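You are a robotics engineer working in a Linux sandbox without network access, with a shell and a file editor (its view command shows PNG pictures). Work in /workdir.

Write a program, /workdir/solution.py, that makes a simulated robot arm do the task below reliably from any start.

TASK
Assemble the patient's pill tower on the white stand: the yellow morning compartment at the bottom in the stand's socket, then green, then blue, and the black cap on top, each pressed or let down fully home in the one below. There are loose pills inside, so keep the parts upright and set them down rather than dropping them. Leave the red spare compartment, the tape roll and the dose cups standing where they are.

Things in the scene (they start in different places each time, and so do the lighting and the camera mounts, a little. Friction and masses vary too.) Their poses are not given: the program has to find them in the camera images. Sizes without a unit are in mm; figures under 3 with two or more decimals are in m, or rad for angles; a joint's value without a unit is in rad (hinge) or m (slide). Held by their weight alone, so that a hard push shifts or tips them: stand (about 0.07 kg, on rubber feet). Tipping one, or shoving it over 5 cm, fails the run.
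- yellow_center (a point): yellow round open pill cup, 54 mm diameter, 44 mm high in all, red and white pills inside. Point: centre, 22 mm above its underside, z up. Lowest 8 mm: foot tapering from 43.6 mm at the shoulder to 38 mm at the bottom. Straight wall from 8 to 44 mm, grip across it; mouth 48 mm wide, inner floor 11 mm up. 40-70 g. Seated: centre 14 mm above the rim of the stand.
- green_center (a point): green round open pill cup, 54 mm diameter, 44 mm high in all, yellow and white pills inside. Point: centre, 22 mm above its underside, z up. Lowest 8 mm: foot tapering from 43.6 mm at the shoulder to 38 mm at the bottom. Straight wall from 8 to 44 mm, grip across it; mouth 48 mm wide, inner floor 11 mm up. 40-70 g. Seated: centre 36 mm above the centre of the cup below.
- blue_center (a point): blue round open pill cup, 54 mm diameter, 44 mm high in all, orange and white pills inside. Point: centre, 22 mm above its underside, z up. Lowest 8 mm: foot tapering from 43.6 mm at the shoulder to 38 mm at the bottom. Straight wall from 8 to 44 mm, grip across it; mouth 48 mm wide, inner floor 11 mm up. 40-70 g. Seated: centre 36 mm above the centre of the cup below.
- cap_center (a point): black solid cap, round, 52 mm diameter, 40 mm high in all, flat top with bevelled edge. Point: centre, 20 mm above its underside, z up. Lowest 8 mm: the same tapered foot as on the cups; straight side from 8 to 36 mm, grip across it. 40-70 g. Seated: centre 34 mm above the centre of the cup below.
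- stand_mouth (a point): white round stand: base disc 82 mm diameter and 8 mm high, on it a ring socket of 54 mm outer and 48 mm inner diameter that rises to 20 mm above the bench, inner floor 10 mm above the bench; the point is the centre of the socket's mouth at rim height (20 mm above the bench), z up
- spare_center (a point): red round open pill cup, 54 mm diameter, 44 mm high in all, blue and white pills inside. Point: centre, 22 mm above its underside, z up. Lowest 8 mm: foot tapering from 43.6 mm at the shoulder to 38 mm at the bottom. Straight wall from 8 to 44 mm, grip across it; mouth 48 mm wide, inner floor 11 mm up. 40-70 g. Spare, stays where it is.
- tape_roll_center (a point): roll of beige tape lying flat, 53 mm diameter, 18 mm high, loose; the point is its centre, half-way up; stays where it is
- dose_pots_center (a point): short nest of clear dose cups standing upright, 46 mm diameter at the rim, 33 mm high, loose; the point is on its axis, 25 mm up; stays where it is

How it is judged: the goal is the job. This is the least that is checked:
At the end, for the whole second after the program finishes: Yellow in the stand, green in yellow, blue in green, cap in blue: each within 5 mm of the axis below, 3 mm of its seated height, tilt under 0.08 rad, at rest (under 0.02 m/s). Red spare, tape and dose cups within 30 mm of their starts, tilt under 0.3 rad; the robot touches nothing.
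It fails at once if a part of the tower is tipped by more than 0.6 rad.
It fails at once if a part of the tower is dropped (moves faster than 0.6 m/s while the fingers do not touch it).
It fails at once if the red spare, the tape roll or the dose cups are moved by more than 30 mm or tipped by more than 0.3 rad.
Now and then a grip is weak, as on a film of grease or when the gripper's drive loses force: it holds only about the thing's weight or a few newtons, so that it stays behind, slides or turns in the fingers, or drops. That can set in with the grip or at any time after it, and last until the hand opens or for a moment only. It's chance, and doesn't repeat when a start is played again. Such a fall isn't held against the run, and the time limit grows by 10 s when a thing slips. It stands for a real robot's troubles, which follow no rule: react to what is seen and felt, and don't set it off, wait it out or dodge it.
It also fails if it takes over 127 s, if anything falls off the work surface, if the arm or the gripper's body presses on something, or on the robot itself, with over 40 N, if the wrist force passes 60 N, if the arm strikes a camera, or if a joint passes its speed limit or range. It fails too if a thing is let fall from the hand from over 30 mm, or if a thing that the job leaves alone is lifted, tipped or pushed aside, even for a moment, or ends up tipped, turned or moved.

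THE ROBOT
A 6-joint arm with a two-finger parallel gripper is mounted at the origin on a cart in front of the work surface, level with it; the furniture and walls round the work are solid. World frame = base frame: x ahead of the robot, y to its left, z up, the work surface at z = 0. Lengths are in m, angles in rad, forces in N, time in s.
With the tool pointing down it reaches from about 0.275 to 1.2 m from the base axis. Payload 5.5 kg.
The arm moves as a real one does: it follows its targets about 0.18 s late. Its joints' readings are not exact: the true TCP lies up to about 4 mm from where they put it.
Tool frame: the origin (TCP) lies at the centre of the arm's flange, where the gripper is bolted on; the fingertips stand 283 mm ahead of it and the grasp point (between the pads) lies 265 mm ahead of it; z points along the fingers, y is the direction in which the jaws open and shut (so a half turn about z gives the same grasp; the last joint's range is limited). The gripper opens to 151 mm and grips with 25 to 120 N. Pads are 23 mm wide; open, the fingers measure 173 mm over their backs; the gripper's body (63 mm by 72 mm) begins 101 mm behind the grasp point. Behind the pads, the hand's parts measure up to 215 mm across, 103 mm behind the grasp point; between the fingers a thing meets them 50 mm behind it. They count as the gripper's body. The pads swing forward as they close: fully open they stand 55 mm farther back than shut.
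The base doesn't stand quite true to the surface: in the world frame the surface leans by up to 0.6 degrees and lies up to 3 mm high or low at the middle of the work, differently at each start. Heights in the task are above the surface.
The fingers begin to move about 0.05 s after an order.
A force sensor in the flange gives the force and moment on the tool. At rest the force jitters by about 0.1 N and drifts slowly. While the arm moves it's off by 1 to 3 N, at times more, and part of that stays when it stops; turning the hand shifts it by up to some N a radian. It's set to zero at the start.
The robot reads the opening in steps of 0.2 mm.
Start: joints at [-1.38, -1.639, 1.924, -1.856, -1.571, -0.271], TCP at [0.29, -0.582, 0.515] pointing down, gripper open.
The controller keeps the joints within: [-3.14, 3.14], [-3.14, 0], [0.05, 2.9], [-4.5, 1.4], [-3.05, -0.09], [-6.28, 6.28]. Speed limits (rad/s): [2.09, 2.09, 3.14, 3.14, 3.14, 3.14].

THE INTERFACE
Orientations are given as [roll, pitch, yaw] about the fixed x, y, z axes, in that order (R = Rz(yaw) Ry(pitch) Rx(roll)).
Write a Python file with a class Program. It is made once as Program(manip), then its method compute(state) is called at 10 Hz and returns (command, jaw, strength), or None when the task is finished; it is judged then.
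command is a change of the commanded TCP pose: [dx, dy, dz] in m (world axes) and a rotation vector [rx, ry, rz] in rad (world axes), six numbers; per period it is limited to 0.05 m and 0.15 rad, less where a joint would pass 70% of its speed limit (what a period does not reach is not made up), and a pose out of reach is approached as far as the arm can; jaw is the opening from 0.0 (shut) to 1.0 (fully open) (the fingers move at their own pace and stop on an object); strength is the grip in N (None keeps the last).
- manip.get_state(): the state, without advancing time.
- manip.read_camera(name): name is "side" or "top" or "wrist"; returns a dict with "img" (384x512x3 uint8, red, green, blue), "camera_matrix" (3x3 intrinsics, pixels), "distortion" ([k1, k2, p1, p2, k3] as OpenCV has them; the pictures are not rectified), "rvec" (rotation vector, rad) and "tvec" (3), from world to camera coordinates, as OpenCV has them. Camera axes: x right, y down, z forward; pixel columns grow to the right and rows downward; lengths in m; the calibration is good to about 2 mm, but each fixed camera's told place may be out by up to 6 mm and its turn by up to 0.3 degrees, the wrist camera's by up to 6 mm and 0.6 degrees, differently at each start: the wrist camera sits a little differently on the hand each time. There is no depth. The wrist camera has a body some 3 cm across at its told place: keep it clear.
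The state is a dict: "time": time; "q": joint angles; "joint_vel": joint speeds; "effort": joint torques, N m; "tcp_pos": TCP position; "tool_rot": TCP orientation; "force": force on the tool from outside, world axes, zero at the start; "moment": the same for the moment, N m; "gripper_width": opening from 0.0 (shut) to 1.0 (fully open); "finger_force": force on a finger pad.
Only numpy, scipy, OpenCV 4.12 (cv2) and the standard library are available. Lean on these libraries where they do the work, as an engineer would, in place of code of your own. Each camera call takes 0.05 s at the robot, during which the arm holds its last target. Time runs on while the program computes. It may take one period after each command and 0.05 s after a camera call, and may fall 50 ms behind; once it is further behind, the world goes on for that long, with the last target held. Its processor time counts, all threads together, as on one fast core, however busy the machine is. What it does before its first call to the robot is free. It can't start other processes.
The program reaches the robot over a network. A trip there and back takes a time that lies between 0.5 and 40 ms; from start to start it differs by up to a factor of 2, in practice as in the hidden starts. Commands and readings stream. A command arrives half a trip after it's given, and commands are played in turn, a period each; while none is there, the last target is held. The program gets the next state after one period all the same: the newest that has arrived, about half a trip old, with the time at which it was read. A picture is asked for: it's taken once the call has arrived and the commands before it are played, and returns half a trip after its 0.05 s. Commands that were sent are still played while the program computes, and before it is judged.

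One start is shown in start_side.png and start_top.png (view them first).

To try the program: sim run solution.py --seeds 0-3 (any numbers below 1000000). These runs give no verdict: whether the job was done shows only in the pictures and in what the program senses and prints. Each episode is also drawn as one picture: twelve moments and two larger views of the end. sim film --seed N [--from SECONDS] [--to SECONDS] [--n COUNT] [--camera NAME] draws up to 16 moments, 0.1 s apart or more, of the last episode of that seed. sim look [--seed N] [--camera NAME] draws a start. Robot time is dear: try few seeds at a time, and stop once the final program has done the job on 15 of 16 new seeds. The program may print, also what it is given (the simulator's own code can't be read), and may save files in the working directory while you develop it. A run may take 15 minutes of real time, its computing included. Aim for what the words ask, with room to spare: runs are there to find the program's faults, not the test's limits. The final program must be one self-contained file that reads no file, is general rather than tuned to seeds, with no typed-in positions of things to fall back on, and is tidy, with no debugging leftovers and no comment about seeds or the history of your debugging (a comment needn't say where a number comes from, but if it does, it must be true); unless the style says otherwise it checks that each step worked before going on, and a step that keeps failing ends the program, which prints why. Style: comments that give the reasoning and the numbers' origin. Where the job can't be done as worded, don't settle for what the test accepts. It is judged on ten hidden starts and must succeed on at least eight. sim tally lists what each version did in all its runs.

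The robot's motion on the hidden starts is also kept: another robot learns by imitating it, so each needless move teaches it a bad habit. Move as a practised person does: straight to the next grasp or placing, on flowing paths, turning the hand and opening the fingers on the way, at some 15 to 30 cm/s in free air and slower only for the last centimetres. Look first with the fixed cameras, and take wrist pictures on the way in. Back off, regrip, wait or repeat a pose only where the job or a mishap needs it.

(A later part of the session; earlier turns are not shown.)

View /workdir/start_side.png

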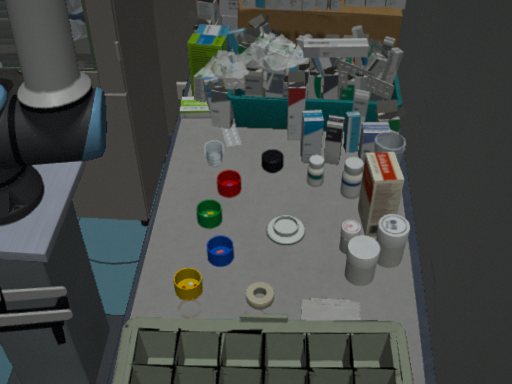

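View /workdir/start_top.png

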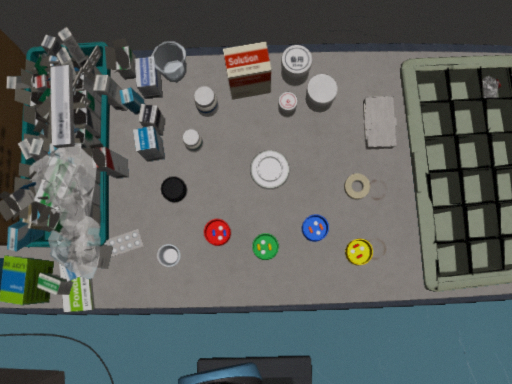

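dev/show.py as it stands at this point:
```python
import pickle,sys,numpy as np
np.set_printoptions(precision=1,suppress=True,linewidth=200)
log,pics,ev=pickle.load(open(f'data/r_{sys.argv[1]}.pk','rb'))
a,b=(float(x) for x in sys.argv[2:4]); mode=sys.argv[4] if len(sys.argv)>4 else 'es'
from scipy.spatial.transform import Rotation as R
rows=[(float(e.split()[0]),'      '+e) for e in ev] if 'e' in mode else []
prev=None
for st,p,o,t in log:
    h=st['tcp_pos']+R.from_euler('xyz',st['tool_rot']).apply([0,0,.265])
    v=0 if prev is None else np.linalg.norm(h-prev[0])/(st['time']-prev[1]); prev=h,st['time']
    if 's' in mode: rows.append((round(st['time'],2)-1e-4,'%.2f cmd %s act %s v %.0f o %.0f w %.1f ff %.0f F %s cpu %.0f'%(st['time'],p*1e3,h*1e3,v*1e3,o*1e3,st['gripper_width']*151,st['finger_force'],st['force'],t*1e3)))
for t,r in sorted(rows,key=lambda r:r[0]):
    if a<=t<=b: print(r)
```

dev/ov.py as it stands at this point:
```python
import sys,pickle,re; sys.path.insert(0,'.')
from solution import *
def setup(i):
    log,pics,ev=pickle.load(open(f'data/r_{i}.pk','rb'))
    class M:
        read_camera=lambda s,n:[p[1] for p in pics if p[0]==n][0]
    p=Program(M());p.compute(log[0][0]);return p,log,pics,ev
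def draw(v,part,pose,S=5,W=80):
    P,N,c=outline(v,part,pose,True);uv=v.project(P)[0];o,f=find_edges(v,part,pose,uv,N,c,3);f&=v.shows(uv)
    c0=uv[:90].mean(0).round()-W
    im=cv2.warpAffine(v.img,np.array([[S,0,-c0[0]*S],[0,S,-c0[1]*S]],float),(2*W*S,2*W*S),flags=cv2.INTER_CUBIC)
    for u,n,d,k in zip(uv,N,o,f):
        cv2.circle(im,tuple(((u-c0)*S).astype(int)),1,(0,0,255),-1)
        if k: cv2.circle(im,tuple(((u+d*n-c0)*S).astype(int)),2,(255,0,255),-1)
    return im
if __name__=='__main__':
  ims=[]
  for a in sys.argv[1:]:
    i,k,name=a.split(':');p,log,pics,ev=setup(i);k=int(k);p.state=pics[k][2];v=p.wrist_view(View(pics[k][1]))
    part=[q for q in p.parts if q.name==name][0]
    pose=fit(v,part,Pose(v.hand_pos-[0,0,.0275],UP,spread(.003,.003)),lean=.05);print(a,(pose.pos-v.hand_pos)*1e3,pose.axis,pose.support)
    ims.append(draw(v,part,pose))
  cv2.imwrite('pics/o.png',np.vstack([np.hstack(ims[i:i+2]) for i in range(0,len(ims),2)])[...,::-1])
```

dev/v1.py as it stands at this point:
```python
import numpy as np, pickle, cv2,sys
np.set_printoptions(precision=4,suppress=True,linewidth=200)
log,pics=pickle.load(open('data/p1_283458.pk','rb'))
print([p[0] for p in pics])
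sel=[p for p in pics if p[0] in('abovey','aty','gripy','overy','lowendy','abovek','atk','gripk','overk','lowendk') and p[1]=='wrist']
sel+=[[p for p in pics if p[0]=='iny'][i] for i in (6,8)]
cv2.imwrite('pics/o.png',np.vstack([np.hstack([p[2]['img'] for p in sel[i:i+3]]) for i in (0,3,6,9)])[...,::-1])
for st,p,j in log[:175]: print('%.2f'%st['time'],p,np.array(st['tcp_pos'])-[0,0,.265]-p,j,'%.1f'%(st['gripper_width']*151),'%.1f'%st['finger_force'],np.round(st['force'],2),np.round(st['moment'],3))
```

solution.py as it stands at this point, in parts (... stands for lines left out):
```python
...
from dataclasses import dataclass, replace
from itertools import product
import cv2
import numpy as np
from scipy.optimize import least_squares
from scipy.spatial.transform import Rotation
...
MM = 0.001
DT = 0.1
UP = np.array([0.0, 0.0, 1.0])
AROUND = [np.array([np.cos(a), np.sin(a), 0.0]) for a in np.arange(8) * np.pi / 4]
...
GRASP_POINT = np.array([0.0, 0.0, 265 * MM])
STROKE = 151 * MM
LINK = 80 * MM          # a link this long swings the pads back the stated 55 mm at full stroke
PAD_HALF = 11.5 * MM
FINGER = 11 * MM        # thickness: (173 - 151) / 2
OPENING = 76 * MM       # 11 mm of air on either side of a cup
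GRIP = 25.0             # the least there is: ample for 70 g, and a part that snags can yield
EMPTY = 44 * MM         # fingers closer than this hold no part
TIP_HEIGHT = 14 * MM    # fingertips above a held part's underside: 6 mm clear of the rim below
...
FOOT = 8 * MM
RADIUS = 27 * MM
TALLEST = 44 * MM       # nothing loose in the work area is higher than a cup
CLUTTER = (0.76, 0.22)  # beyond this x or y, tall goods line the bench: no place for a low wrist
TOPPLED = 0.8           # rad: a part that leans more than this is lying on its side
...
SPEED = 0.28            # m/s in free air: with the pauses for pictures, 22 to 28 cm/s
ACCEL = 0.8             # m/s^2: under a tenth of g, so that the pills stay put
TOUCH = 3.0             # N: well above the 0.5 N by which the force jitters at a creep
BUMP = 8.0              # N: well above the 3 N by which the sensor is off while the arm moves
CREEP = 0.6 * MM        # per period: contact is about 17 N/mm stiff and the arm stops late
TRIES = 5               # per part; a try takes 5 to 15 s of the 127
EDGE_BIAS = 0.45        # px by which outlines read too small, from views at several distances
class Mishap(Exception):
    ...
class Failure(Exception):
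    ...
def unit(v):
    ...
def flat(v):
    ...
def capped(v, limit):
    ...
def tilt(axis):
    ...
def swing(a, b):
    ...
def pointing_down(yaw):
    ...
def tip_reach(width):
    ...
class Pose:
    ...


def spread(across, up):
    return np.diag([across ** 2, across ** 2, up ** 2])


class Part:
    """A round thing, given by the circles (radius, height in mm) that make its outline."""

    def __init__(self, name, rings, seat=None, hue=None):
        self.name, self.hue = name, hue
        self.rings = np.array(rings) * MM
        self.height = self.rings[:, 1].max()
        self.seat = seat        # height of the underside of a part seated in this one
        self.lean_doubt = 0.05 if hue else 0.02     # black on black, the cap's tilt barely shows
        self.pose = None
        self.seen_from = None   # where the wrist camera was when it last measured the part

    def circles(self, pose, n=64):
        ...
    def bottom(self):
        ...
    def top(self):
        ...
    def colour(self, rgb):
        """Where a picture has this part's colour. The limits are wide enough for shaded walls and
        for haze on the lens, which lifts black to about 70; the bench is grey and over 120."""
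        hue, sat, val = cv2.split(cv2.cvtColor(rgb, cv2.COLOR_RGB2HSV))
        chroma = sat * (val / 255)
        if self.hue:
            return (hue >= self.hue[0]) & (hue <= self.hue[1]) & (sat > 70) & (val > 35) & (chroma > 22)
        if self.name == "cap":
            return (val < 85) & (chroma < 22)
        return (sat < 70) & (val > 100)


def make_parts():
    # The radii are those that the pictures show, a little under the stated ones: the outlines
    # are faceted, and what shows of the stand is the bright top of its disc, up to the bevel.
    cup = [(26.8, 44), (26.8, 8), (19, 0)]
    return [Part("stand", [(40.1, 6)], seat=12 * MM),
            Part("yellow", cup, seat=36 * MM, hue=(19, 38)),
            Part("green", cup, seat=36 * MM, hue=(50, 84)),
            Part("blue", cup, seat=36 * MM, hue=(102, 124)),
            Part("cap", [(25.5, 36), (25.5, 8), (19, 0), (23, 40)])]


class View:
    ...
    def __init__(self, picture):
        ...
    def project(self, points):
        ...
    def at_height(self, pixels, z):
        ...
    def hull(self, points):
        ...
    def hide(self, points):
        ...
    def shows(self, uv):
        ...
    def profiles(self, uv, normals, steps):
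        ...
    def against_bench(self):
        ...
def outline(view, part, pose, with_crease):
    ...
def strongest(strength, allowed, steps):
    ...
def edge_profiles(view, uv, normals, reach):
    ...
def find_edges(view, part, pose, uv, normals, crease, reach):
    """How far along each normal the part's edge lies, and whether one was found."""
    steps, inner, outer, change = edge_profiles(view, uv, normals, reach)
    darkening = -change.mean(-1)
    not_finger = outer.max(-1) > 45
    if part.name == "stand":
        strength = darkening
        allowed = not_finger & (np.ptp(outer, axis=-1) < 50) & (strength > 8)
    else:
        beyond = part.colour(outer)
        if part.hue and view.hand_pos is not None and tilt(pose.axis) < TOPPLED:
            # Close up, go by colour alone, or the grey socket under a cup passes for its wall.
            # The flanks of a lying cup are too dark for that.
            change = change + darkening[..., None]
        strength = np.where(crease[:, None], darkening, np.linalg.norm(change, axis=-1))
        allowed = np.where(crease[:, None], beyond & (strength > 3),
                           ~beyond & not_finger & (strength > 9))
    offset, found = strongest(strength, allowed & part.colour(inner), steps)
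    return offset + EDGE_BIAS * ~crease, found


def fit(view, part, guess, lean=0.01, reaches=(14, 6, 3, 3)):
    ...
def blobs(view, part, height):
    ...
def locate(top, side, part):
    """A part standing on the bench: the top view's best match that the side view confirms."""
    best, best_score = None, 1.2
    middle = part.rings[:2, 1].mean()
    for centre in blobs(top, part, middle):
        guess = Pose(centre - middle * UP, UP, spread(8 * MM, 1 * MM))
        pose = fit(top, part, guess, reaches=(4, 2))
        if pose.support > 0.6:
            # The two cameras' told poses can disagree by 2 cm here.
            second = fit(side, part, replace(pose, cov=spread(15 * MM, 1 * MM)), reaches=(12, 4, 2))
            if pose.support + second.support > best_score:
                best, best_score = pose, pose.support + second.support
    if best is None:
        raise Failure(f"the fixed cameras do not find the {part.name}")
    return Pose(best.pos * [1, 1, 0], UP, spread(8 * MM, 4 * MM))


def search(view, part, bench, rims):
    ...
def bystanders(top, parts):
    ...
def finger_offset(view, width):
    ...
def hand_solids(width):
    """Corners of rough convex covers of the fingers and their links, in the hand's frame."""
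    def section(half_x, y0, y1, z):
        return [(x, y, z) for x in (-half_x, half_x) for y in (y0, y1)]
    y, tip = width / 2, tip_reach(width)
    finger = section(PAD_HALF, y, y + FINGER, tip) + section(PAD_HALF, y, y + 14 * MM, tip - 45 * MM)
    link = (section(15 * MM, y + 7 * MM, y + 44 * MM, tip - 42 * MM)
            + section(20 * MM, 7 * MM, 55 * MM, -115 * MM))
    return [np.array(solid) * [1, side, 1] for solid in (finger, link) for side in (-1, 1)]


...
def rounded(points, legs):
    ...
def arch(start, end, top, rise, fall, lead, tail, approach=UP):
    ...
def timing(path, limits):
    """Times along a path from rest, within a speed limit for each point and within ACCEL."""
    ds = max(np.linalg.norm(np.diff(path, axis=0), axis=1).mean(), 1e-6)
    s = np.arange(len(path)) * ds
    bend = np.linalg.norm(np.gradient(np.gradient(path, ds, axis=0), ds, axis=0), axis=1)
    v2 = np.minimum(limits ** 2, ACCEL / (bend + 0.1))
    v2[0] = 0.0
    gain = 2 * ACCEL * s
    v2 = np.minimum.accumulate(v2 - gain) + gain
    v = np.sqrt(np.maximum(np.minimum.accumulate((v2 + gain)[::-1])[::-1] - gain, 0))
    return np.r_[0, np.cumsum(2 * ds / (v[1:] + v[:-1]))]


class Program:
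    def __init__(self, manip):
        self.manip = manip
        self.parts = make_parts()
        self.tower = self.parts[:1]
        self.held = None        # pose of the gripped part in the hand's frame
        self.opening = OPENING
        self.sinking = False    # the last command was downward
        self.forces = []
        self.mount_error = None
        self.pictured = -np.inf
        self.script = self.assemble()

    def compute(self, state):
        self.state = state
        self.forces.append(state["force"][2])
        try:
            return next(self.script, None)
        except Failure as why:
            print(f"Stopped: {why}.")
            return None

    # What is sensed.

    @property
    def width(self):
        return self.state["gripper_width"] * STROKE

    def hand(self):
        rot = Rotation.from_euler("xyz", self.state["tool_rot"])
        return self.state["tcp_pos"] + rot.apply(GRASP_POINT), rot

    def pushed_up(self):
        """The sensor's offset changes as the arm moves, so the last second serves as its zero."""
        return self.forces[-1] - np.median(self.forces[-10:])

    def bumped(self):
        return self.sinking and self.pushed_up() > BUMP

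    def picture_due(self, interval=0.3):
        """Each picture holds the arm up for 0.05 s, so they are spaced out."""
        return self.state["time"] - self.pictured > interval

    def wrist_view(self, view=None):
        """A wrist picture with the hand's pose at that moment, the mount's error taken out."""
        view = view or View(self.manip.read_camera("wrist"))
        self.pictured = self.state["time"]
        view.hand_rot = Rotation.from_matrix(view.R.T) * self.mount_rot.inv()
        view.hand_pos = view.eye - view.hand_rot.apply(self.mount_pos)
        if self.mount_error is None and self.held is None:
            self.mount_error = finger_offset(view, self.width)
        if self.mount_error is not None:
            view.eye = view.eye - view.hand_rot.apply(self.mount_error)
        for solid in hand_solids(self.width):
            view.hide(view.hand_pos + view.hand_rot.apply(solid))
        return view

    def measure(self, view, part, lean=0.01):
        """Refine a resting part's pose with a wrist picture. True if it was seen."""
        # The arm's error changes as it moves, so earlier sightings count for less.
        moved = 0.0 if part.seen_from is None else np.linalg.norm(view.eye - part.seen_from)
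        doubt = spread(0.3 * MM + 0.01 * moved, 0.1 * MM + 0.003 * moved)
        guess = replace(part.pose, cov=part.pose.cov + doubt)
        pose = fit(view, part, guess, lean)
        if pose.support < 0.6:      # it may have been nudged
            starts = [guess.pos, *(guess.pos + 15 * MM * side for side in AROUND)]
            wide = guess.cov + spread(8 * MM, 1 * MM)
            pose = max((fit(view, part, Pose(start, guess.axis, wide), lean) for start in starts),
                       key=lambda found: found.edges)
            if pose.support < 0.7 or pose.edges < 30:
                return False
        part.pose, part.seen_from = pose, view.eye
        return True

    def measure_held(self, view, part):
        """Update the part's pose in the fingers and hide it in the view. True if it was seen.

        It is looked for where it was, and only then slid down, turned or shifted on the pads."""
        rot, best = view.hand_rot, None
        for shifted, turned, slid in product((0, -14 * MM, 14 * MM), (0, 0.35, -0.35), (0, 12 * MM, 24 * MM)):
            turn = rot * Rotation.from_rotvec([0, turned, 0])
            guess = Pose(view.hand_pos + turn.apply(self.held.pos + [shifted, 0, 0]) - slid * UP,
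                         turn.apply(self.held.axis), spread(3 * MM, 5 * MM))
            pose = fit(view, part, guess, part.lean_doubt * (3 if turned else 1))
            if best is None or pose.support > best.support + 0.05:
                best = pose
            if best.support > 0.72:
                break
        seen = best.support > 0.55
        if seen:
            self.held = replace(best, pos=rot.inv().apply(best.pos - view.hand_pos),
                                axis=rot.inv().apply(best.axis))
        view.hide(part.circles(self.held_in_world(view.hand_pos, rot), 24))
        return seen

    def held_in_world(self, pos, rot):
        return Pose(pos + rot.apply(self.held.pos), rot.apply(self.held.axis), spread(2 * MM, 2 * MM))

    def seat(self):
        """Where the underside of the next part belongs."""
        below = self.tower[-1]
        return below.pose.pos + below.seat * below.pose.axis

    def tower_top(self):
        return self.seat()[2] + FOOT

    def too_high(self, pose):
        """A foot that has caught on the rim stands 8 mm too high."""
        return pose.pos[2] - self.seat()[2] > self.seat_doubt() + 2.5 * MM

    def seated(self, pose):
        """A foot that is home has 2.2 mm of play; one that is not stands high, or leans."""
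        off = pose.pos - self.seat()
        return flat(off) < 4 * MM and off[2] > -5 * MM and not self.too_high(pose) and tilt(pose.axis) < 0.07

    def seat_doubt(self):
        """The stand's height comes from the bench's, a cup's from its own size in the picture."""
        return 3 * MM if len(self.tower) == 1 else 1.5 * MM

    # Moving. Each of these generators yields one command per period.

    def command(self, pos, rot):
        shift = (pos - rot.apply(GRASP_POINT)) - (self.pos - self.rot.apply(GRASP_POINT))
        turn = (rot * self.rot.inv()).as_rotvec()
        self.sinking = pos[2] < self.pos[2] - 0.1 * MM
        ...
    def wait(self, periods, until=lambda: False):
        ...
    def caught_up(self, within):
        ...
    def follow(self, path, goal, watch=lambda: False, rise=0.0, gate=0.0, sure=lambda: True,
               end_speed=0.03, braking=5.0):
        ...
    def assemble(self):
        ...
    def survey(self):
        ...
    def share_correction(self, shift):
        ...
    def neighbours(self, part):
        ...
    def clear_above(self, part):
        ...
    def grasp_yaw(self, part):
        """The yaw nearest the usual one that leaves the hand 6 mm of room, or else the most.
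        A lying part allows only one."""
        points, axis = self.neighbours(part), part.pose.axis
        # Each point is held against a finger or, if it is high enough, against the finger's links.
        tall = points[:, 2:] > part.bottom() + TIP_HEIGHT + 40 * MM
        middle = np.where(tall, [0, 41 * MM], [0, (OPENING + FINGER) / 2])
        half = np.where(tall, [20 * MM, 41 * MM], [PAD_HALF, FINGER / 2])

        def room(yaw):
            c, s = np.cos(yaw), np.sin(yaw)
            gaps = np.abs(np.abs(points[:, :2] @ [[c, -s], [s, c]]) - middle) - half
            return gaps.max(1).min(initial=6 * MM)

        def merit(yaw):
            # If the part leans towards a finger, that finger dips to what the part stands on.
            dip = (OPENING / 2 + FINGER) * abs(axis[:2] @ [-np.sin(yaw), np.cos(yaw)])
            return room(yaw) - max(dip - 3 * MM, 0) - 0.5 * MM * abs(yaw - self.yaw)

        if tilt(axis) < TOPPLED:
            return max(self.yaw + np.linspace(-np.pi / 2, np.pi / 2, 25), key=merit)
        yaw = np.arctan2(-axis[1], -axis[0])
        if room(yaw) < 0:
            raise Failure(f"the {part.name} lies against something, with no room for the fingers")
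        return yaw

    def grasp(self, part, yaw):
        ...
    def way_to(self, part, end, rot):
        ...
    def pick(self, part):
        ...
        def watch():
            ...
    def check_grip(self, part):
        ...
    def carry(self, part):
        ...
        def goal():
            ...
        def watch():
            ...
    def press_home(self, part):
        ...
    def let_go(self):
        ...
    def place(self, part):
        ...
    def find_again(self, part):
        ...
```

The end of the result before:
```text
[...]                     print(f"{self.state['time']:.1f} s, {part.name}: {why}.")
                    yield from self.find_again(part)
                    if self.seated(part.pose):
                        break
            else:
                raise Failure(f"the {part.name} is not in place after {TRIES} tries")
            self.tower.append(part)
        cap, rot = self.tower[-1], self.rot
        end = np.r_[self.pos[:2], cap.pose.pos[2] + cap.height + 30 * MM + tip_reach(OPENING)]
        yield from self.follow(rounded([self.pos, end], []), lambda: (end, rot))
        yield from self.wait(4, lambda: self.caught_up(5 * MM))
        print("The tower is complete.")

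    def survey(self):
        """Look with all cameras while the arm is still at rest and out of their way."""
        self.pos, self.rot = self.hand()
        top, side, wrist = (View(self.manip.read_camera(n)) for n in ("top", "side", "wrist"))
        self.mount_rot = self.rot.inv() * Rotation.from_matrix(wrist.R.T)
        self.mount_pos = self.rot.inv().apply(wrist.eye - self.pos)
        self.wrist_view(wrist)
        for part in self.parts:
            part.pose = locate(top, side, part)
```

```bash
cd /workdir; python3 - <<'E'
s=open('solution.py').read()
def rep(a,b):
    global s
    assert s.count(a)==1,a; s=s.replace(a,b)
rep('''"""Corners of rough convex covers of the fingers and their links, in the hand's frame."""''','''"""Corners of rough convex covers of the fingers and their links, in the hand's frame.
    The links' sizes were chosen to cover them in the wrist pictures."""''')
rep('''against the finger's links.
''','''against the finger's links,
        # which reach 82 mm from the axis.
''')
rep("# Moving. Each of these generators yields one command per period.","# Moving. The generators yield one command per period.")
open('solution.py','w').write(s)
E
sim run solution.py --seeds 1000-1007; sim run solution.py --seeds 1008-1015
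```

```text
seed 1000: ran (24.9 s, 0.1 s of it while the program computed)
  peaks (forces smoothed over 0.04 s; joint_speed as a share of its limit): {'wrist_N': 12.04, 'joint_speed': 0.29}
  printed:
    The tower is complete.
seed 1001: ran (24.77 s, 0.1 s of it while the program computed)
  peaks (forces smoothed over 0.04 s; joint_speed as a share of its limit): {'wrist_N': 12.82, 'joint_speed': 0.27}
  printed:
    The tower is complete.
seed 1002: ran (24.25 s, 0.08 s of it while the program computed)
  peaks (forces smoothed over 0.04 s; joint_speed as a share of its limit): {'wrist_N': 10.8, 'joint_speed': 0.23}
  printed:
    The tower is complete.
seed 1003: ran (1.45 s)
  peaks (forces smoothed over 0.04 s; joint_speed as a share of its limit): {'wrist_N': 0.04, 'joint_speed': 0.0}
  printed:
    Stopped: the fixed cameras do not find the green.
seed 1004: ran (24.1 s, 0.08 s of it while the program computed)
  peaks (forces smoothed over 0.04 s; joint_speed as a share of its limit): {'wrist_N': 15.12, 'joint_speed': 0.25}
  printed:
    The tower is complete.
seed 1005: ran (24.42 s, 0.08 s of it while the program computed)
  peaks (forces smoothed over 0.04 s; joint_speed as a share of its limit): {'wrist_N': 12.56, 'joint_speed': 0.25}
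  printed:
    The tower is complete.
seed 1006: ran (24.26 s, 0.09 s of it while the program computed)
  peaks (forces smoothed over 0.04 s; joint_speed as a share of its limit): {'wrist_N': 9.5, 'joint_speed': 0.28}
  printed:
    The tower is complete.
seed 1007: ran (23.94 s, 0.09 s of it while the program computed)
  peaks (forces smoothed over 0.04 s; joint_speed as a share of its limit): {'wrist_N': 11.61, 'joint_speed': 0.25}
  printed:
    The tower is complete.
seed 1000 drawn, picture: /workdir/pics/film_69_1000.png
seed 1001 drawn, picture: /workdir/pics/film_69_1001.png
seed 1002 drawn, picture: /workdir/pics/film_69_1002.png
seed 1004 drawn, picture: /workdir/pics/film_69_1004.png
seed 1005 drawn, picture: /workdir/pics/film_69_1005.png
seed 1006 drawn, picture: /workdir/pics/film_69_1006.png
seed 1007 drawn, picture: /workdir/pics/film_69_1007.png
8 run
seed 1008: ran (23.89 s, 0.09 s of it while the program computed)
  peaks (forces smoothed over 0.04 s; joint_speed as a share of its limit): {'wrist_N': 12.28, 'joint_speed': 0.23}
  printed:
    The tower is complete.
seed 1009: ran (22.91 s, 0.09 s of it while the program computed)
  peaks (forces smoothed over 0.04 s; joint_speed as a share of its limit): {'wrist_N': 9.72, 'joint_speed': 0.24}
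  printed:
    The tower is complete.
seed 1010: ran (23.12 s, 0.08 s of it while the program computed)
  peaks (forces smoothed over 0.04 s; joint_speed as a share of its limit): {'wrist_N': 13.2, 'joint_speed': 0.23}
  printed:
    The tower is complete.
seed 1011: ran (18.14 s, 0.09 s of it while the program computed)
  peaks (forces smoothed over 0.04 s; joint_speed as a share of its limit): {'wrist_N': 11.22, 'joint_speed': 0.22}
  printed:
    Stopped: the wrist camera does not find the green where it should be.
seed 1012: ran (24.53 s, 0.09 s of it while the program computed)
  peaks (forces smoothed over 0.04 s; joint_speed as a share of its limit): {'wrist_N': 13.16, 'joint_speed': 0.32}
  printed:
    The tower is complete.
seed 1013: ran (24.87 s, 0.1 s of it while the program computed)
  peaks (forces smoothed over 0.04 s; joint_speed as a share of its limit): {'wrist_N': 9.58, 'joint_speed': 0.25}
  printed:
    The tower is complete.
seed 1014: ran (25.23 s, 0.07 s of it while the program computed)
  peaks (forces smoothed over 0.04 s; joint_speed as a share of its limit): {'wrist_N': 10.26, 'joint_speed': 0.27}
  printed:
    The tower is complete.
seed 1015: ran (24.59 s, 0.09 s of it while the program computed)
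  peaks (forces smoothed over 0.04 s; joint_speed as a share of its limit): {'wrist_N': 14.22, 'joint_speed': 0.22}
  printed:
    The tower is complete.
seed 1008 drawn, picture: /workdir/pics/film_77_1008.png
seed 1009 drawn, picture: /workdir/pics/film_77_1009.png
seed 1010 drawn, picture: /workdir/pics/film_77_1010.png
seed 1011 drawn, picture: /workdir/pics/film_77_1011.png
seed 1012 drawn, picture: /workdir/pics/film_77_1012.png
seed 1013 drawn, picture: /workdir/pics/film_77_1013.png
seed 1014 drawn, picture: /workdir/pics/film_77_1014.png
seed 1015 drawn, picture: /workdir/pics/film_77_1015.png
8 run
```

```bash
cd /workdir; python3 dev/mk.py; sim run dev/run.py --seeds 1003,1011 | tee /tmp/o.txt; for i in $(grep -o 'id [0-9]*' /tmp/o.txt | cut -d' ' -f2); do echo $i; python3 dev/show.py $i 8 20 e | cut -c1-130; done
```

```text
seed 1003: ran (1.45 s)
  peaks (forces smoothed over 0.04 s; joint_speed as a share of its limit): {'wrist_N': 0.04, 'joint_speed': 0.0}
  printed:
    Stopped: the fixed cameras do not find the green.
    id 511620 mount [-3.   1.  -1.6] pics 3
seed 1011: ran (18.14 s, 0.09 s of it while the program computed)
  peaks (forces smoothed over 0.04 s; joint_speed as a share of its limit): {'wrist_N': 11.22, 'joint_speed': 0.22}
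  printed:
    5.7 seated True [ 0.6 -0.4  1.4] tilt 0.017
    10.3 seated True [ 0.8 -0.3 -0.3] tilt 0.018
    Stopped: the wrist camera does not find the green where it should be.
    id 116815 mount [-2.1 -0.  -0.6] pics 32
seed 1011 drawn, picture: /workdir/pics/film_79_1011.png
2 run
511620
116815
      8.32 held green True [-0.4 -0.1 28.4] [-0.9  0.2] 0.96 hand [ 531.3 -141.6   89.3] pic 14
      8.67 held green True [-0.3 -0.2 28.4] [-1.   0.4] 0.93 hand [ 585.3 -121.3  112.2] pic 15
      8.67 meas yellow True [643.3 -99.   12.8] [-1.6  0.9] 0.97 hand [ 585.3 -121.3  112.2] pic 15
      9.02 held green True [-0.2  0.2 28.2] [-1.  -0.5] 0.84 hand [ 636.8 -101.4  103.7] pic 16
      9.02 meas yellow True [643.6 -99.3  12.8] [-1.6  0.9] 0.93 hand [ 636.8 -101.4  103.7] pic 16
      9.37 held green True [-0.4  0.1 28.5] [-0.9 -0.2] 0.83 hand [643.  -98.8  84.3] pic 17
      10.32 meas green True [643.8 -99.3  48.5] [-1.6  0.9] 0.77 hand [643.4 -98.9  76. ] pic 18
      11.78 meas blue True [466.5 152.   -0.8] [0.5 0.6] 0.90 hand [518.9  77.3 120. ] pic 19
      12.12 meas blue True [467.8 152.5   0.5] [-0.6  1. ] 0.95 hand [477.6 136.6  94.2] pic 20
      13.28 held blue True [-0.4 -0.1 27.8] [-1.1  0.3] 1.00 hand [467.4 152.4  38.1] pic 21
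      13.62 held blue True [-0.3 -0.1 27.8] [-1.1  0.4] 1.00 hand [473.8 144.9  98.7] pic 22
      13.97 held blue True [-0.3 -0.1 27.9] [-1.2  0.3] 0.99 hand [502.5 104.1 142.9] pic 23
      14.32 held blue True [-0.2  0.  27.8] [-1.4  0.2] 1.00 hand [550.1  35.9 147.9] pic 24
      14.68 held blue True [-0.3 -0.1 27.7] [-1.2  0.4] 1.00 hand [596.7 -31.2 148. ] pic 25
      15.03 held blue True [-0.2 -0.1 27.8] [-1.4  0.3] 0.97 hand [635.7 -87.5 143.2] pic 26
      15.03 meas green False [643.8 -99.3  48.5] [-1.6  0.9] 0.77 hand [635.7 -87.5 143.2] pic 26
      15.38 held blue True [-0.2 -0.  27.7] [-1.5  0.3] 1.00 hand [643.1 -98.8 126.8] pic 27
      15.38 meas green False [643.8 -99.3  48.5] [-1.6  0.9] 0.77 hand [643.1 -98.8 126.8] pic 27
      15.73 held blue True [-0.2 -0.  27.7] [-1.5  0.3] 1.00 hand [643.3 -99.1 125.7] pic 28
      15.73 meas green False [643.8 -99.3  48.5] [-1.6  0.9] 0.77 hand [643.3 -99.1 125.7] pic 28
      16.08 held blue True [-0.2 -0.1 27.8] [-1.5  0.3] 1.00 hand [643.3 -99.1 125.7] pic 29
      16.08 meas green False [643.8 -99.3  48.5] [-1.6  0.9] 0.77 hand [643.3 -99.1 125.7] pic 29
      16.44 held blue True [-0.2 -0.1 27.7] [-1.5  0.4] 1.00 hand [643.4 -99.1 125.7] pic 30
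      16.44 meas green False [643.8 -99.3  48.5] [-1.6  0.9] 0.77 hand [643.4 -99.1 125.7] pic 30
      16.79 held blue True [-0.2 -0.  27.7] [-1.5  0.3] 1.00 hand [643.3 -99.1 125.7] pic 31
      16.79 meas green False [643.8 -99.3  48.5] [-1.6  0.9] 0.77 hand [643.3 -99.1 125.7] pic 31
```

```bash
cd /workdir; cat > dev/d3.py <<'E'
import sys; sys.path.insert(0,'dev'); from ov import *
np.set_printoptions(precision=3,suppress=True,linewidth=200)
p,log,pics,ev=setup('116815');ims=[];g=p.parts[2]
for k in (18,26):
    p.state=pics[k][2];v=p.wrist_view(View(pics[k][1]));pose=Pose(np.array([643.8,-99.3,48.5])/1e3,np.array([-.016,.009,1]),spread(.001,.001))
    ims.append(draw(v,g,pose))
    P,N,c=outline(v,g,pose,True);uv=v.project(P)[0];q=(uv-3*N).astype(int)[:90:8]
    print(np.c_[v.img[q[:,1],q[:,0]],cv2.cvtColor(v.img,cv2.COLOR_RGB2HSV)[q[:,1],q[:,0]]].T)
pics=pickle.load(open('data/r_511620.pk','rb'))[1];top,side=View(pics[0][1]),View(pics[1][1])
for c in blobs(top,g,.026):
    r=fit(top,g,Pose(c-.026*UP,UP,spread(.008,.001)),reaches=(4,2));r2=fit(side,g,replace(r,cov=spread(.015,.001)),reaches=(12,4,2));print(c,r.support,r2.support)
ims+=[cv2.resize(top.img[80:320,130:370],(800,800)),cv2.resize(side.img[100:340,130:370],(800,800))]
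cv2.imwrite('pics/o.png',np.vstack([np.hstack(ims[:2]),np.hstack(ims[2:])])[...,::-1])
E
python3 dev/d3.py
```

View /workdir/pics/o.png

```text
[[ 53  48  54  63  55  54  52  55  60  59  51  58]
 [138 125 124 140 133 142  87  83  99  92  68 147]
 [ 77  68  71  85  73  79  58  61  66  66  53  83]
 [ 68  68  67  69  67  69  65  66  65  66  64  68]
 [157 157 144 140 150 158 103  86 100  91  64 154]
 [138 125 124 140 133 142  87  83  99  92  68 147]]
[[ 51  39  56  65  65  50  70  62  59  62  54  56]
 [ 94  46 114 111 118  60 149  84  88  84  79 102]
 [ 63  49 215 212 217  88  92  63  64  63  60  68]
 [ 68  99 109 111 109 112  68  61  65  61  67  68]
 [117  52 189 177 179 110 135  67  84  67  81 115]
 [ 94  49 215 212 217  88 149  84  88  84  79 102]]
[ 0.524 -0.135  0.026] 1.0 0.16964285714285715
```

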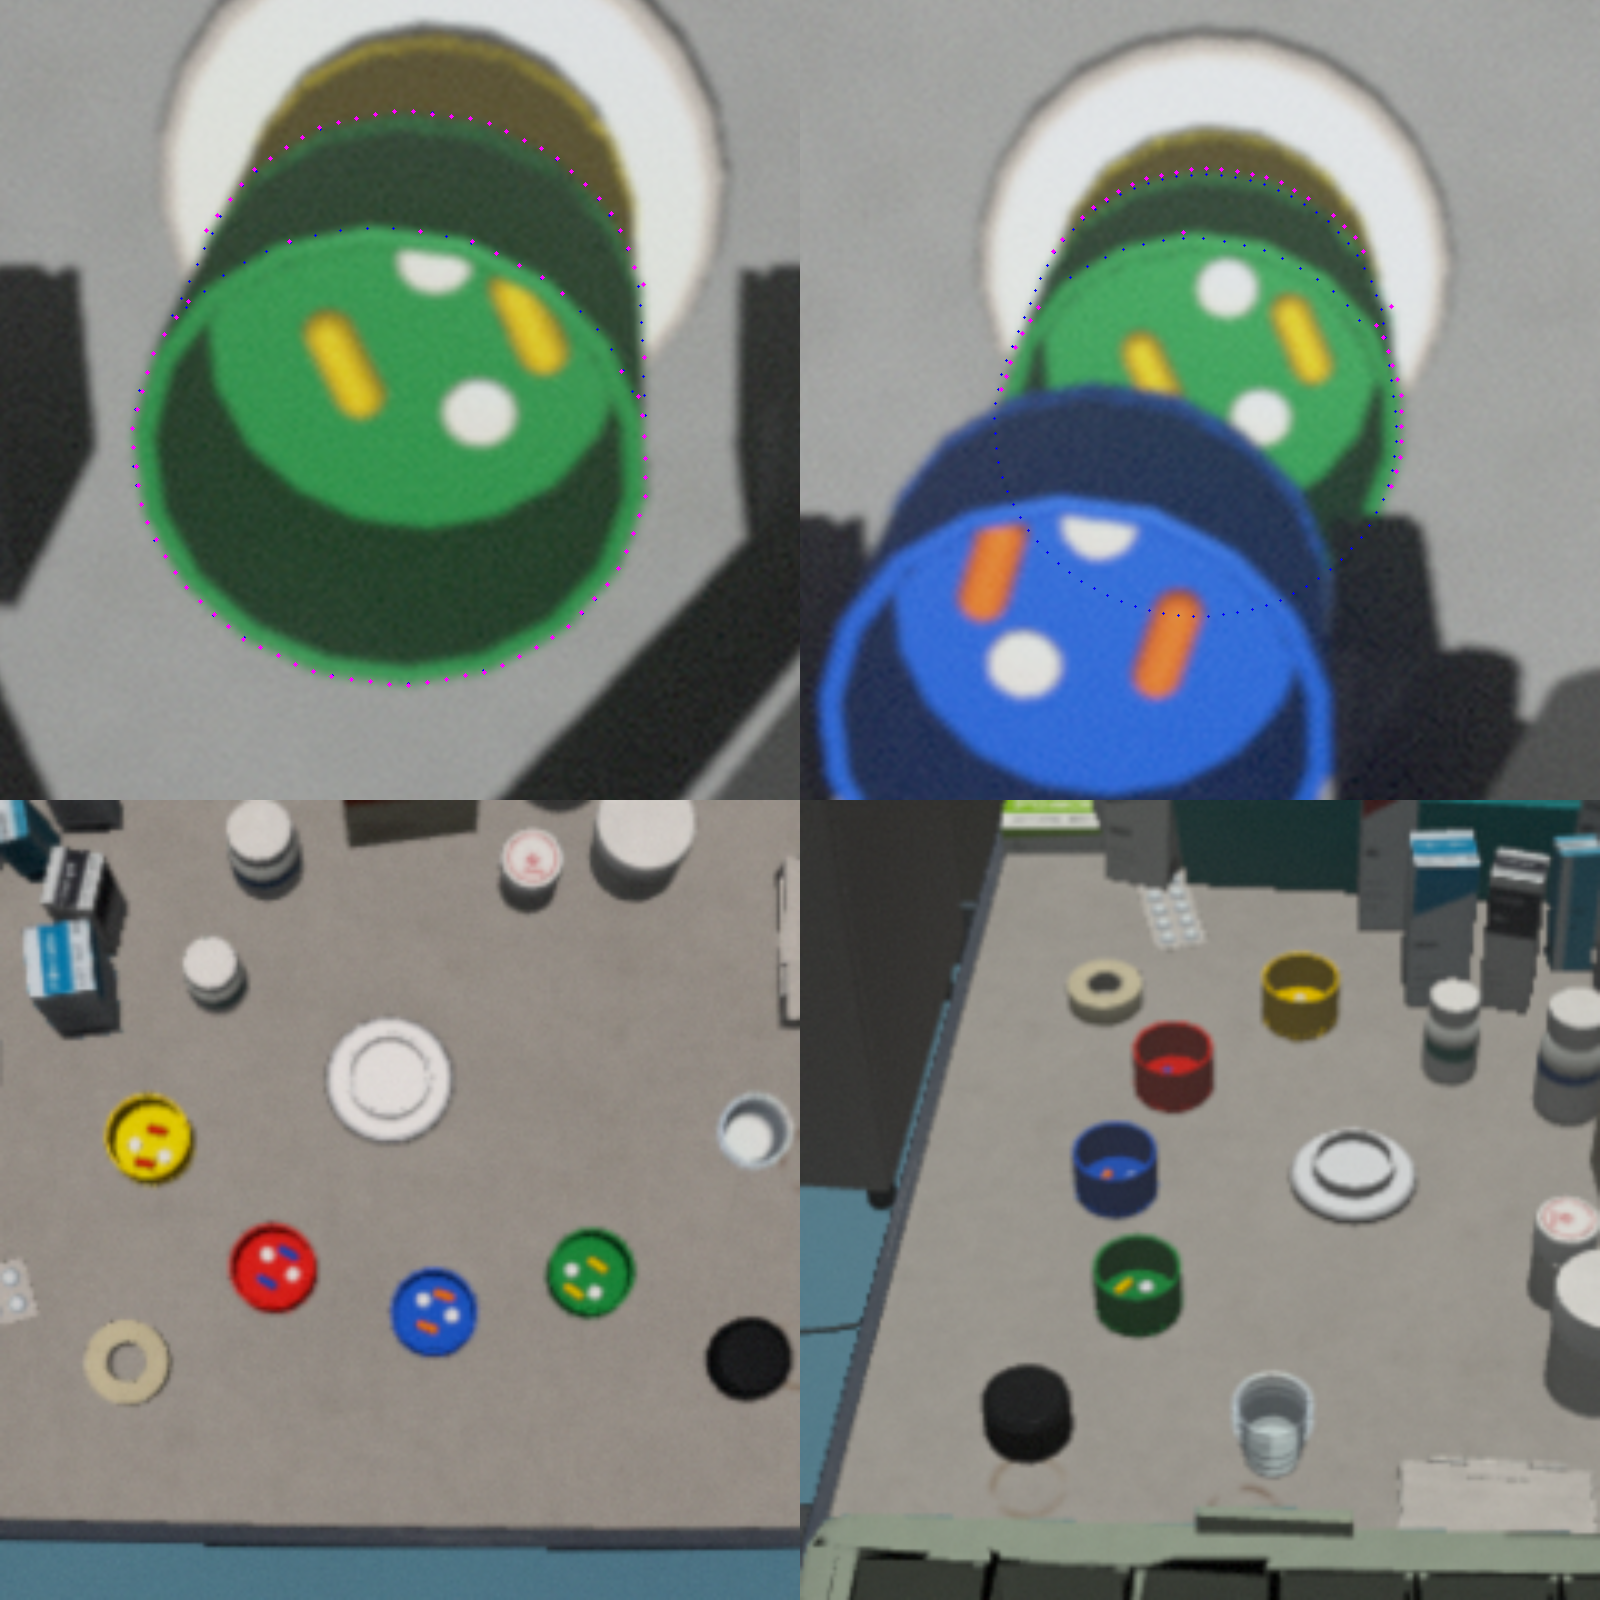

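```bash
cd /workdir; cp solution.py dev/old_solution.py; python3 - <<'E'
s=open('solution.py').read()
def between(a,b,new):
    global s
    i=s.index(a); j=s.index(b,i) if b else len(s); s=s[:i]+new+s[j:]
def rep(a,b):
    global s
    assert s.count(a)==1,a; s=s.replace(a,b)
rep('''    """A round thing, given by the circles (radius, height in mm) that make its outline."""

    def __init__(self, name, rings, seat=None, hue=None):
        self.name, self.hue = name, hue
''','''    """A round thing, given by the circles (radius, height in mm) that make its outline.

    A cup also has a range of hues, and the least saturation and chroma of its shaded wall."""

    def __init__(self, name, rings, seat=None, hue=None, palest=None):
        self.name, self.hue, self.palest = name, hue, palest
''')
rep("& (sat > 70) & (val > 35) & (chroma > 22)","& (sat > self.palest[0]) & (\n                chroma > self.palest[1])")
between('''            return (hue >= self.hue[0])''','''        if self.name == "cap"''','''            vivid = (sat > self.palest[0]) & (chroma > self.palest[1])
            return vivid & (hue >= self.hue[0]) & (hue <= self.hue[1])
''')
rep("(val < 85) & (chroma < 22)","(val < 90) & (chroma < 18)")
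rep("hue=(19, 38))","hue=(17, 40), palest=(60, 16))")
rep("hue=(50, 84))","hue=(48, 88), palest=(35, 8))")
rep("hue=(102, 124))","hue=(102, 128), palest=(45, 13))")
rep('''up to the bevel.
''','''up to the bevel.
    # Green is the palest in shade; yellow must stay clear of a warm bench, blue of the fingers.
''')
rep("not_finger & (strength > 9)","not_finger & (strength > 5)")
rep("not_finger = outer.max(-1) > 45","not_finger = (outer.max(-1) > 45) | (np.ptp(outer, axis=-1) > 18)")
rep('''the top view's best match that the side view confirms."""
    best, best_score = None, 1.2''','''the match in the top view that both views support best."""
    best, best_score = None, 0.9''')
rep("if pose.support > 0.6:\n","if pose.support > 0.5:\n")
rep('''        if pose.support < 0.6:      # it may have been nudged
''','''        # Less of the outline will do if it is just where it was expected.
        if pose.support < (0.4 if np.linalg.norm(pose.pos - guess.pos) < 2 * MM else 0.6):
            # It may have been nudged.
''')
open('solution.py','w').write(s)
E
cat > dev/stress.py <<'E'
import sys,glob,pickle,importlib,numpy as np,cv2
sys.path[:0]=['.','dev']; S=importlib.import_module(sys.argv[1])
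from multiprocessing import Pool
UP=S.UP
def pert(c,m):
    im=c['img'].astype('f4')
    if m=='haze': im=im*.87+22
    if m=='dark': im=255*(im/255)**1.35*1.1
    if m=='darkhaze': im=255*(im/255)**1.25*.98+16
    if m=='warm': im=im*[1.06,1,.92]
    if m=='cool': im=im*[.93,1,1.07]
    if m=='green': im=im*[.96,1.04,.95]
    if m=='bright': im=im*1.2
    if m=='dim': im=im*.8
    return dict(c,img=np.clip(im,0,255).astype('u1'))
vec=lambda e,k=0:np.array(e.split('[')[k+1].split(']')[0].split(),float)
def one(a):
    f,m=a;log,pics,ev=pickle.load(open(f,'rb'));out=[]
    class M:
        def __init__(s,m): s.m=m
        def read_camera(s,n): return pert([p[1] for p in pics if p[0]==n][0],s.m)
    def mk(m):
        p=S.Program(M(m));p.state=log[0][0]
        try: p.survey()
        except S.Failure as e: return p,str(e)
        return p,None
    p0,e0=mk('');p,e=mk(m)
    if e or e0: out.append(('FAIL',f,e))
    else:
        for q,q0 in zip(p.parts,p0.parts):
            if np.linalg.norm(q.pose.pos-q0.pose.pos)>.005: out.append(('FAIL',f,'wrong '+q.name))
        out.append(('yaw',0,max(abs(p.grasp_yaw(q)-p.yaw) for q in p.parts[1:])))
    if p.mount_error is None: out.append(('FAIL',f,'mount'));p.mount_error=p0.mount_error
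    if sum(q[0]=='side' for q in pics)>1 or log[-1][0]['time']>27.2: return out
    N={q.name:q for q in p.parts};held=None;H=set();P=set()
    for e in ev:
        w=e.split();k=int(w[-1]);part=N[w[2]];p.state=pics[k][2];p.held=1
        if w[1]=='held':
            v=p.wrist_view(S.View(pert(pics[k][1],m)));g=S.Pose(v.hand_pos+v.hand_rot.apply(vec(e)/1e3),UP,S.spread(.003,.005));r=S.fit(v,part,g,part.lean_doubt);v.hide(part.circles(g,24));held=k;H.add(w[2]);tag='held'
        else:
            tag='below' if held==k else 'post' if w[2] in H else 'pick'
            if w[3]=='False' and tag!='below': continue
            if held!=k: v=p.wrist_view(S.View(pert(pics[k][1],m)))
            g=S.Pose(vec(e)/1e3,S.unit(np.r_[vec(e,1)/100,1]),S.spread(.001,.0005) if tag=='below' else S.spread(.003,.002));r=S.fit(v,part,g,.003 if tag=='below' else part.lean_doubt if tag=='post' else .01)
        out.append((tag+' '+w[2],r.support,np.linalg.norm(r.pos-g.pos)*1e3,f,k))
    return out
if __name__=='__main__':
  fs=sorted(glob.glob('data/r_*'));print(len(fs))
  with Pool(4) as pool:
    for m in sys.argv[2:]:
        R=sum(pool.map(one,[(f,m) for f in fs]),[]);print('==',m,[(r[1][7:-3],r[2]) for r in R if r[0]=='FAIL'],'yaws',sorted(round(r[2],2) for r in R if r[0]=='yaw')[-5:])
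        print('  ',' | '.join('%s %.2f/%.2f e%.1f'%(t,min(r[1] for r in R if r[0]==t),np.percentile([r[1] for r in R if r[0]==t],5),max(r[2] for r in R if r[0]==t)) for t in sorted({r[0] for r in R}-{'FAIL','yaw'})))
E
python3 dev/stress.py old_solution none; python3 dev/stress.py solution none haze dark darkhaze warm cool green bright dim
```

```text
39
== none [('511620', 'the fixed cameras do not find the green')] yaws [np.float64(0.13), np.float64(0.13), np.float64(0.13), np.float64(0.26), np.float64(0.39)]
   below blue 0.48/0.64 e3.1 | below green 0.38/0.50 e5.7 | below stand 0.77/0.84 e0.2 | below yellow 0.39/0.69 e5.1 | held blue 0.83/0.97 e0.7 | held cap 0.73/0.80 e2.2 | held green 0.83/0.91 e0.8 | held yellow 0.86/0.97 e0.9 | pick blue 0.67/0.76 e2.5 | pick cap 0.67/0.79 e3.3 | pick green 0.63/0.79 e2.6 | pick yellow 0.65/0.72 e2.5 | post blue 0.93/0.94 e0.5 | post cap 0.79/0.81 e2.2 | post green 0.77/0.87 e0.6 | post yellow 0.94/0.94 e1.8
39
== none [] yaws [np.float64(0.13), np.float64(0.13), np.float64(0.13), np.float64(0.26), np.float64(0.39)]
   below blue 0.58/0.74 e4.9 | below green 0.45/0.63 e3.3 | below stand 0.77/0.84 e0.2 | below yellow 0.37/0.69 e5.0 | held blue 0.83/0.97 e0.7 | held cap 0.73/0.80 e2.2 | held green 0.83/0.96 e0.8 | held yellow 0.86/0.97 e0.9 | pick blue 0.63/0.71 e3.1 | pick cap 0.67/0.79 e3.3 | pick green 0.57/0.77 e2.5 | pick yellow 0.61/0.66 e2.3 | post blue 0.94/0.95 e0.5 | post cap 0.79/0.82 e2.2 | post green 0.93/0.94 e0.6 | post yellow 0.94/0.94 e1.8
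== haze [] yaws [np.float64(0.0), np.float64(0.0), np.float64(0.0), np.float64(0.0), np.float64(0.0)]
   below blue 0.54/0.76 e4.7 | below green 0.39/0.59 e4.1 | below stand 0.78/0.85 e0.9 | below yellow 0.37/0.72 e4.8 | held blue 0.91/0.98 e1.9 | held cap 0.73/0.77 e2.3 | held green 0.94/0.97 e1.1 | held yellow 0.91/0.97 e1.1 | pick blue 0.65/0.75 e2.7 | pick cap 0.66/0.78 e3.3 | pick green 0.63/0.80 e2.6 | pick yellow 0.66/0.71 e2.2 | post blue 0.95/0.95 e0.9 | post cap 0.76/0.81 e2.3 | post green 0.92/0.93 e1.0 | post yellow 0.93/0.94 e1.8
== dark [('393282', 'mount'), ('563332', 'mount'), ('590980', 'mount'), ('674235', 'mount')] yaws [np.float64(0.26), np.float64(0.39), np.float64(0.39), np.float64(0.52), np.float64(0.52)]
   below blue 0.53/0.67 e4.9 | below green 0.47/0.68 e3.4 | below stand 0.75/0.84 e1.8 | below yellow 0.43/0.64 e5.4 | held blue 0.83/0.94 e1.5 | held cap 0.72/0.75 e3.5 | held green 0.82/0.94 e1.4 | held yellow 0.77/0.97 e1.4 | pick blue 0.53/0.65 e4.4 | pick cap 0.73/0.80 e4.7 | pick green 0.47/0.67 e2.8 | pick yellow 0.60/0.69 e4.5 | post blue 0.92/0.94 e1.5 | post cap 0.75/0.80 e3.4 | post green 0.90/0.90 e1.4 | post yellow 0.93/0.94 e1.5
== darkhaze [] yaws [np.float64(0.13), np.float64(0.13), np.float64(0.13), np.float64(0.26), np.float64(0.39)]
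   below blue 0.57/0.72 e4.9 | below green 0.49/0.67 e3.4 | below stand 0.76/0.82 e1.8 | below yellow 0.43/0.63 e5.1 | held blue 0.84/0.97 e1.4 | held cap 0.70/0.75 e2.9 | held green 0.83/0.96 e1.4 | held yellow 0.83/0.97 e1.4 | pick blue 0.53/0.67 e4.0 | pick cap 0.67/0.80 e4.3 | pick green 0.57/0.73 e2.6 | pick yellow 0.60/0.69 e3.9 | post blue 0.93/0.93 e1.5 | post cap 0.76/0.79 e2.9 | post green 0.91/0.91 e1.4 | post yellow 0.92/0.92 e1.5
== warm [('206518', 'the fixed cameras do not find the yellow'), ('337254', 'the fixed cameras do not find the yellow'), ('433406', 'wrong yellow'), ('437464', 'wrong yellow')] yaws [np.float64(0.0), np.float64(0.13), np.float64(0.13), np.float64(0.13), np.float64(0.13)]
   below blue 0.53/0.70 e2.0 | below green 0.39/0.58 e3.9 | below stand 0.75/0.84 e0.9 | below yellow 0.41/0.54 e2.0 | held blue 0.83/0.97 e1.0 | held cap 0.73/0.80 e2.3 | held green 0.82/0.97 e1.1 | held yellow 0.32/0.83 e1.2 | pick blue 0.67/0.78 e2.8 | pick cap 0.67/0.80 e3.3 | pick green 0.63/0.83 e2.5 | pick yellow 0.32/0.56 e3.0 | post blue 0.95/0.95 e0.9 | post cap 0.79/0.81 e2.3 | post green 0.94/0.95 e1.0 | post yellow 0.39/0.78 e1.8
== cool [] yaws [np.float64(0.13), np.float64(0.13), np.float64(0.13), np.float64(0.26), np.float64(0.39)]
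   below blue 0.55/0.63 e4.7 | below green 0.48/0.64 e3.4 | below stand 0.76/0.84 e0.8 | below yellow 0.40/0.72 e5.0 | held blue 0.82/0.93 e0.8 | held cap 0.73/0.79 e2.2 | held green 0.83/0.96 e0.8 | held yellow 0.87/0.97 e0.8 | pick blue 0.00/0.59 e4.9 | pick cap 0.67/0.81 e3.3 | pick green 0.37/0.66 e4.4 | pick yellow 0.61/0.74 e1.9 | post blue 0.92/0.94 e0.8 | post cap 0.79/0.85 e2.2 | post green 0.91/0.92 e0.8 | post yellow 0.94/0.94 e1.8
== green [] yaws [np.float64(0.13), np.float64(0.13), np.float64(0.13), np.float64(0.26), np.float64(0.39)]
   below blue 0.59/0.78 e4.8 | below green 0.27/0.57 e3.5 | below stand 0.78/0.85 e0.9 | below yellow 0.42/0.67 e5.6 | held blue 0.83/0.97 e1.0 | held cap 0.74/0.78 e2.3 | held green 0.83/0.91 e1.2 | held yellow 0.84/0.97 e1.1 | pick blue 0.64/0.74 e2.9 | pick cap 0.67/0.79 e3.3 | pick green 0.36/0.39 e4.7 | pick yellow 0.58/0.67 e2.6 | post blue 0.95/0.95 e0.9 | post cap 0.79/0.81 e2.3 | post green 0.80/0.85 e1.0 | post yellow 0.94/0.95 e1.9
== bright [] yaws [np.float64(0.13), np.float64(0.13), np.float64(0.13), np.float64(0.26), np.float64(0.39)]
   below blue 0.60/0.72 e4.8 | below green 0.41/0.65 e3.4 | below stand 0.75/0.84 e0.9 | below yellow 0.38/0.69 e4.9 | held blue 0.83/0.97 e1.0 | held cap 0.78/0.82 e2.3 | held green 0.83/0.97 e1.1 | held yellow 0.86/0.97 e1.1 | pick blue 0.62/0.71 e3.1 | pick cap 0.66/0.78 e3.3 | pick green 0.57/0.75 e2.1 | pick yellow 0.60/0.65 e2.2 | post blue 0.95/0.95 e0.9 | post cap 0.79/0.84 e2.3 | post green 0.91/0.92 e1.0 | post yellow 0.93/0.94 e1.8
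== dim [('369787', 'mount'), ('393282', 'mount'), ('563332', 'mount'), ('590980', 'mount'), ('674235', 'mount')] yaws [np.float64(0.13), np.float64(0.13), np.float64(0.13), np.float64(0.26), np.float64(0.39)]
   below blue 0.59/0.75 e4.9 | below green 0.45/0.62 e3.4 | below stand 0.77/0.84 e1.5 | below yellow 0.40/0.68 e5.1 | held blue 0.83/0.97 e1.5 | held cap 0.72/0.75 e2.5 | held green 0.82/0.97 e1.6 | held yellow 0.80/0.97 e1.6 | pick blue 0.53/0.69 e3.0 | pick cap 0.66/0.80 e3.3 | pick green 0.60/0.75 e2.5 | pick yellow 0.61/0.67 e2.4 | post blue 0.95/0.95 e1.5 | post cap 0.75/0.81 e2.5 | post green 0.93/0.94 e1.5 | post yellow 0.94/0.94 e1.8
```

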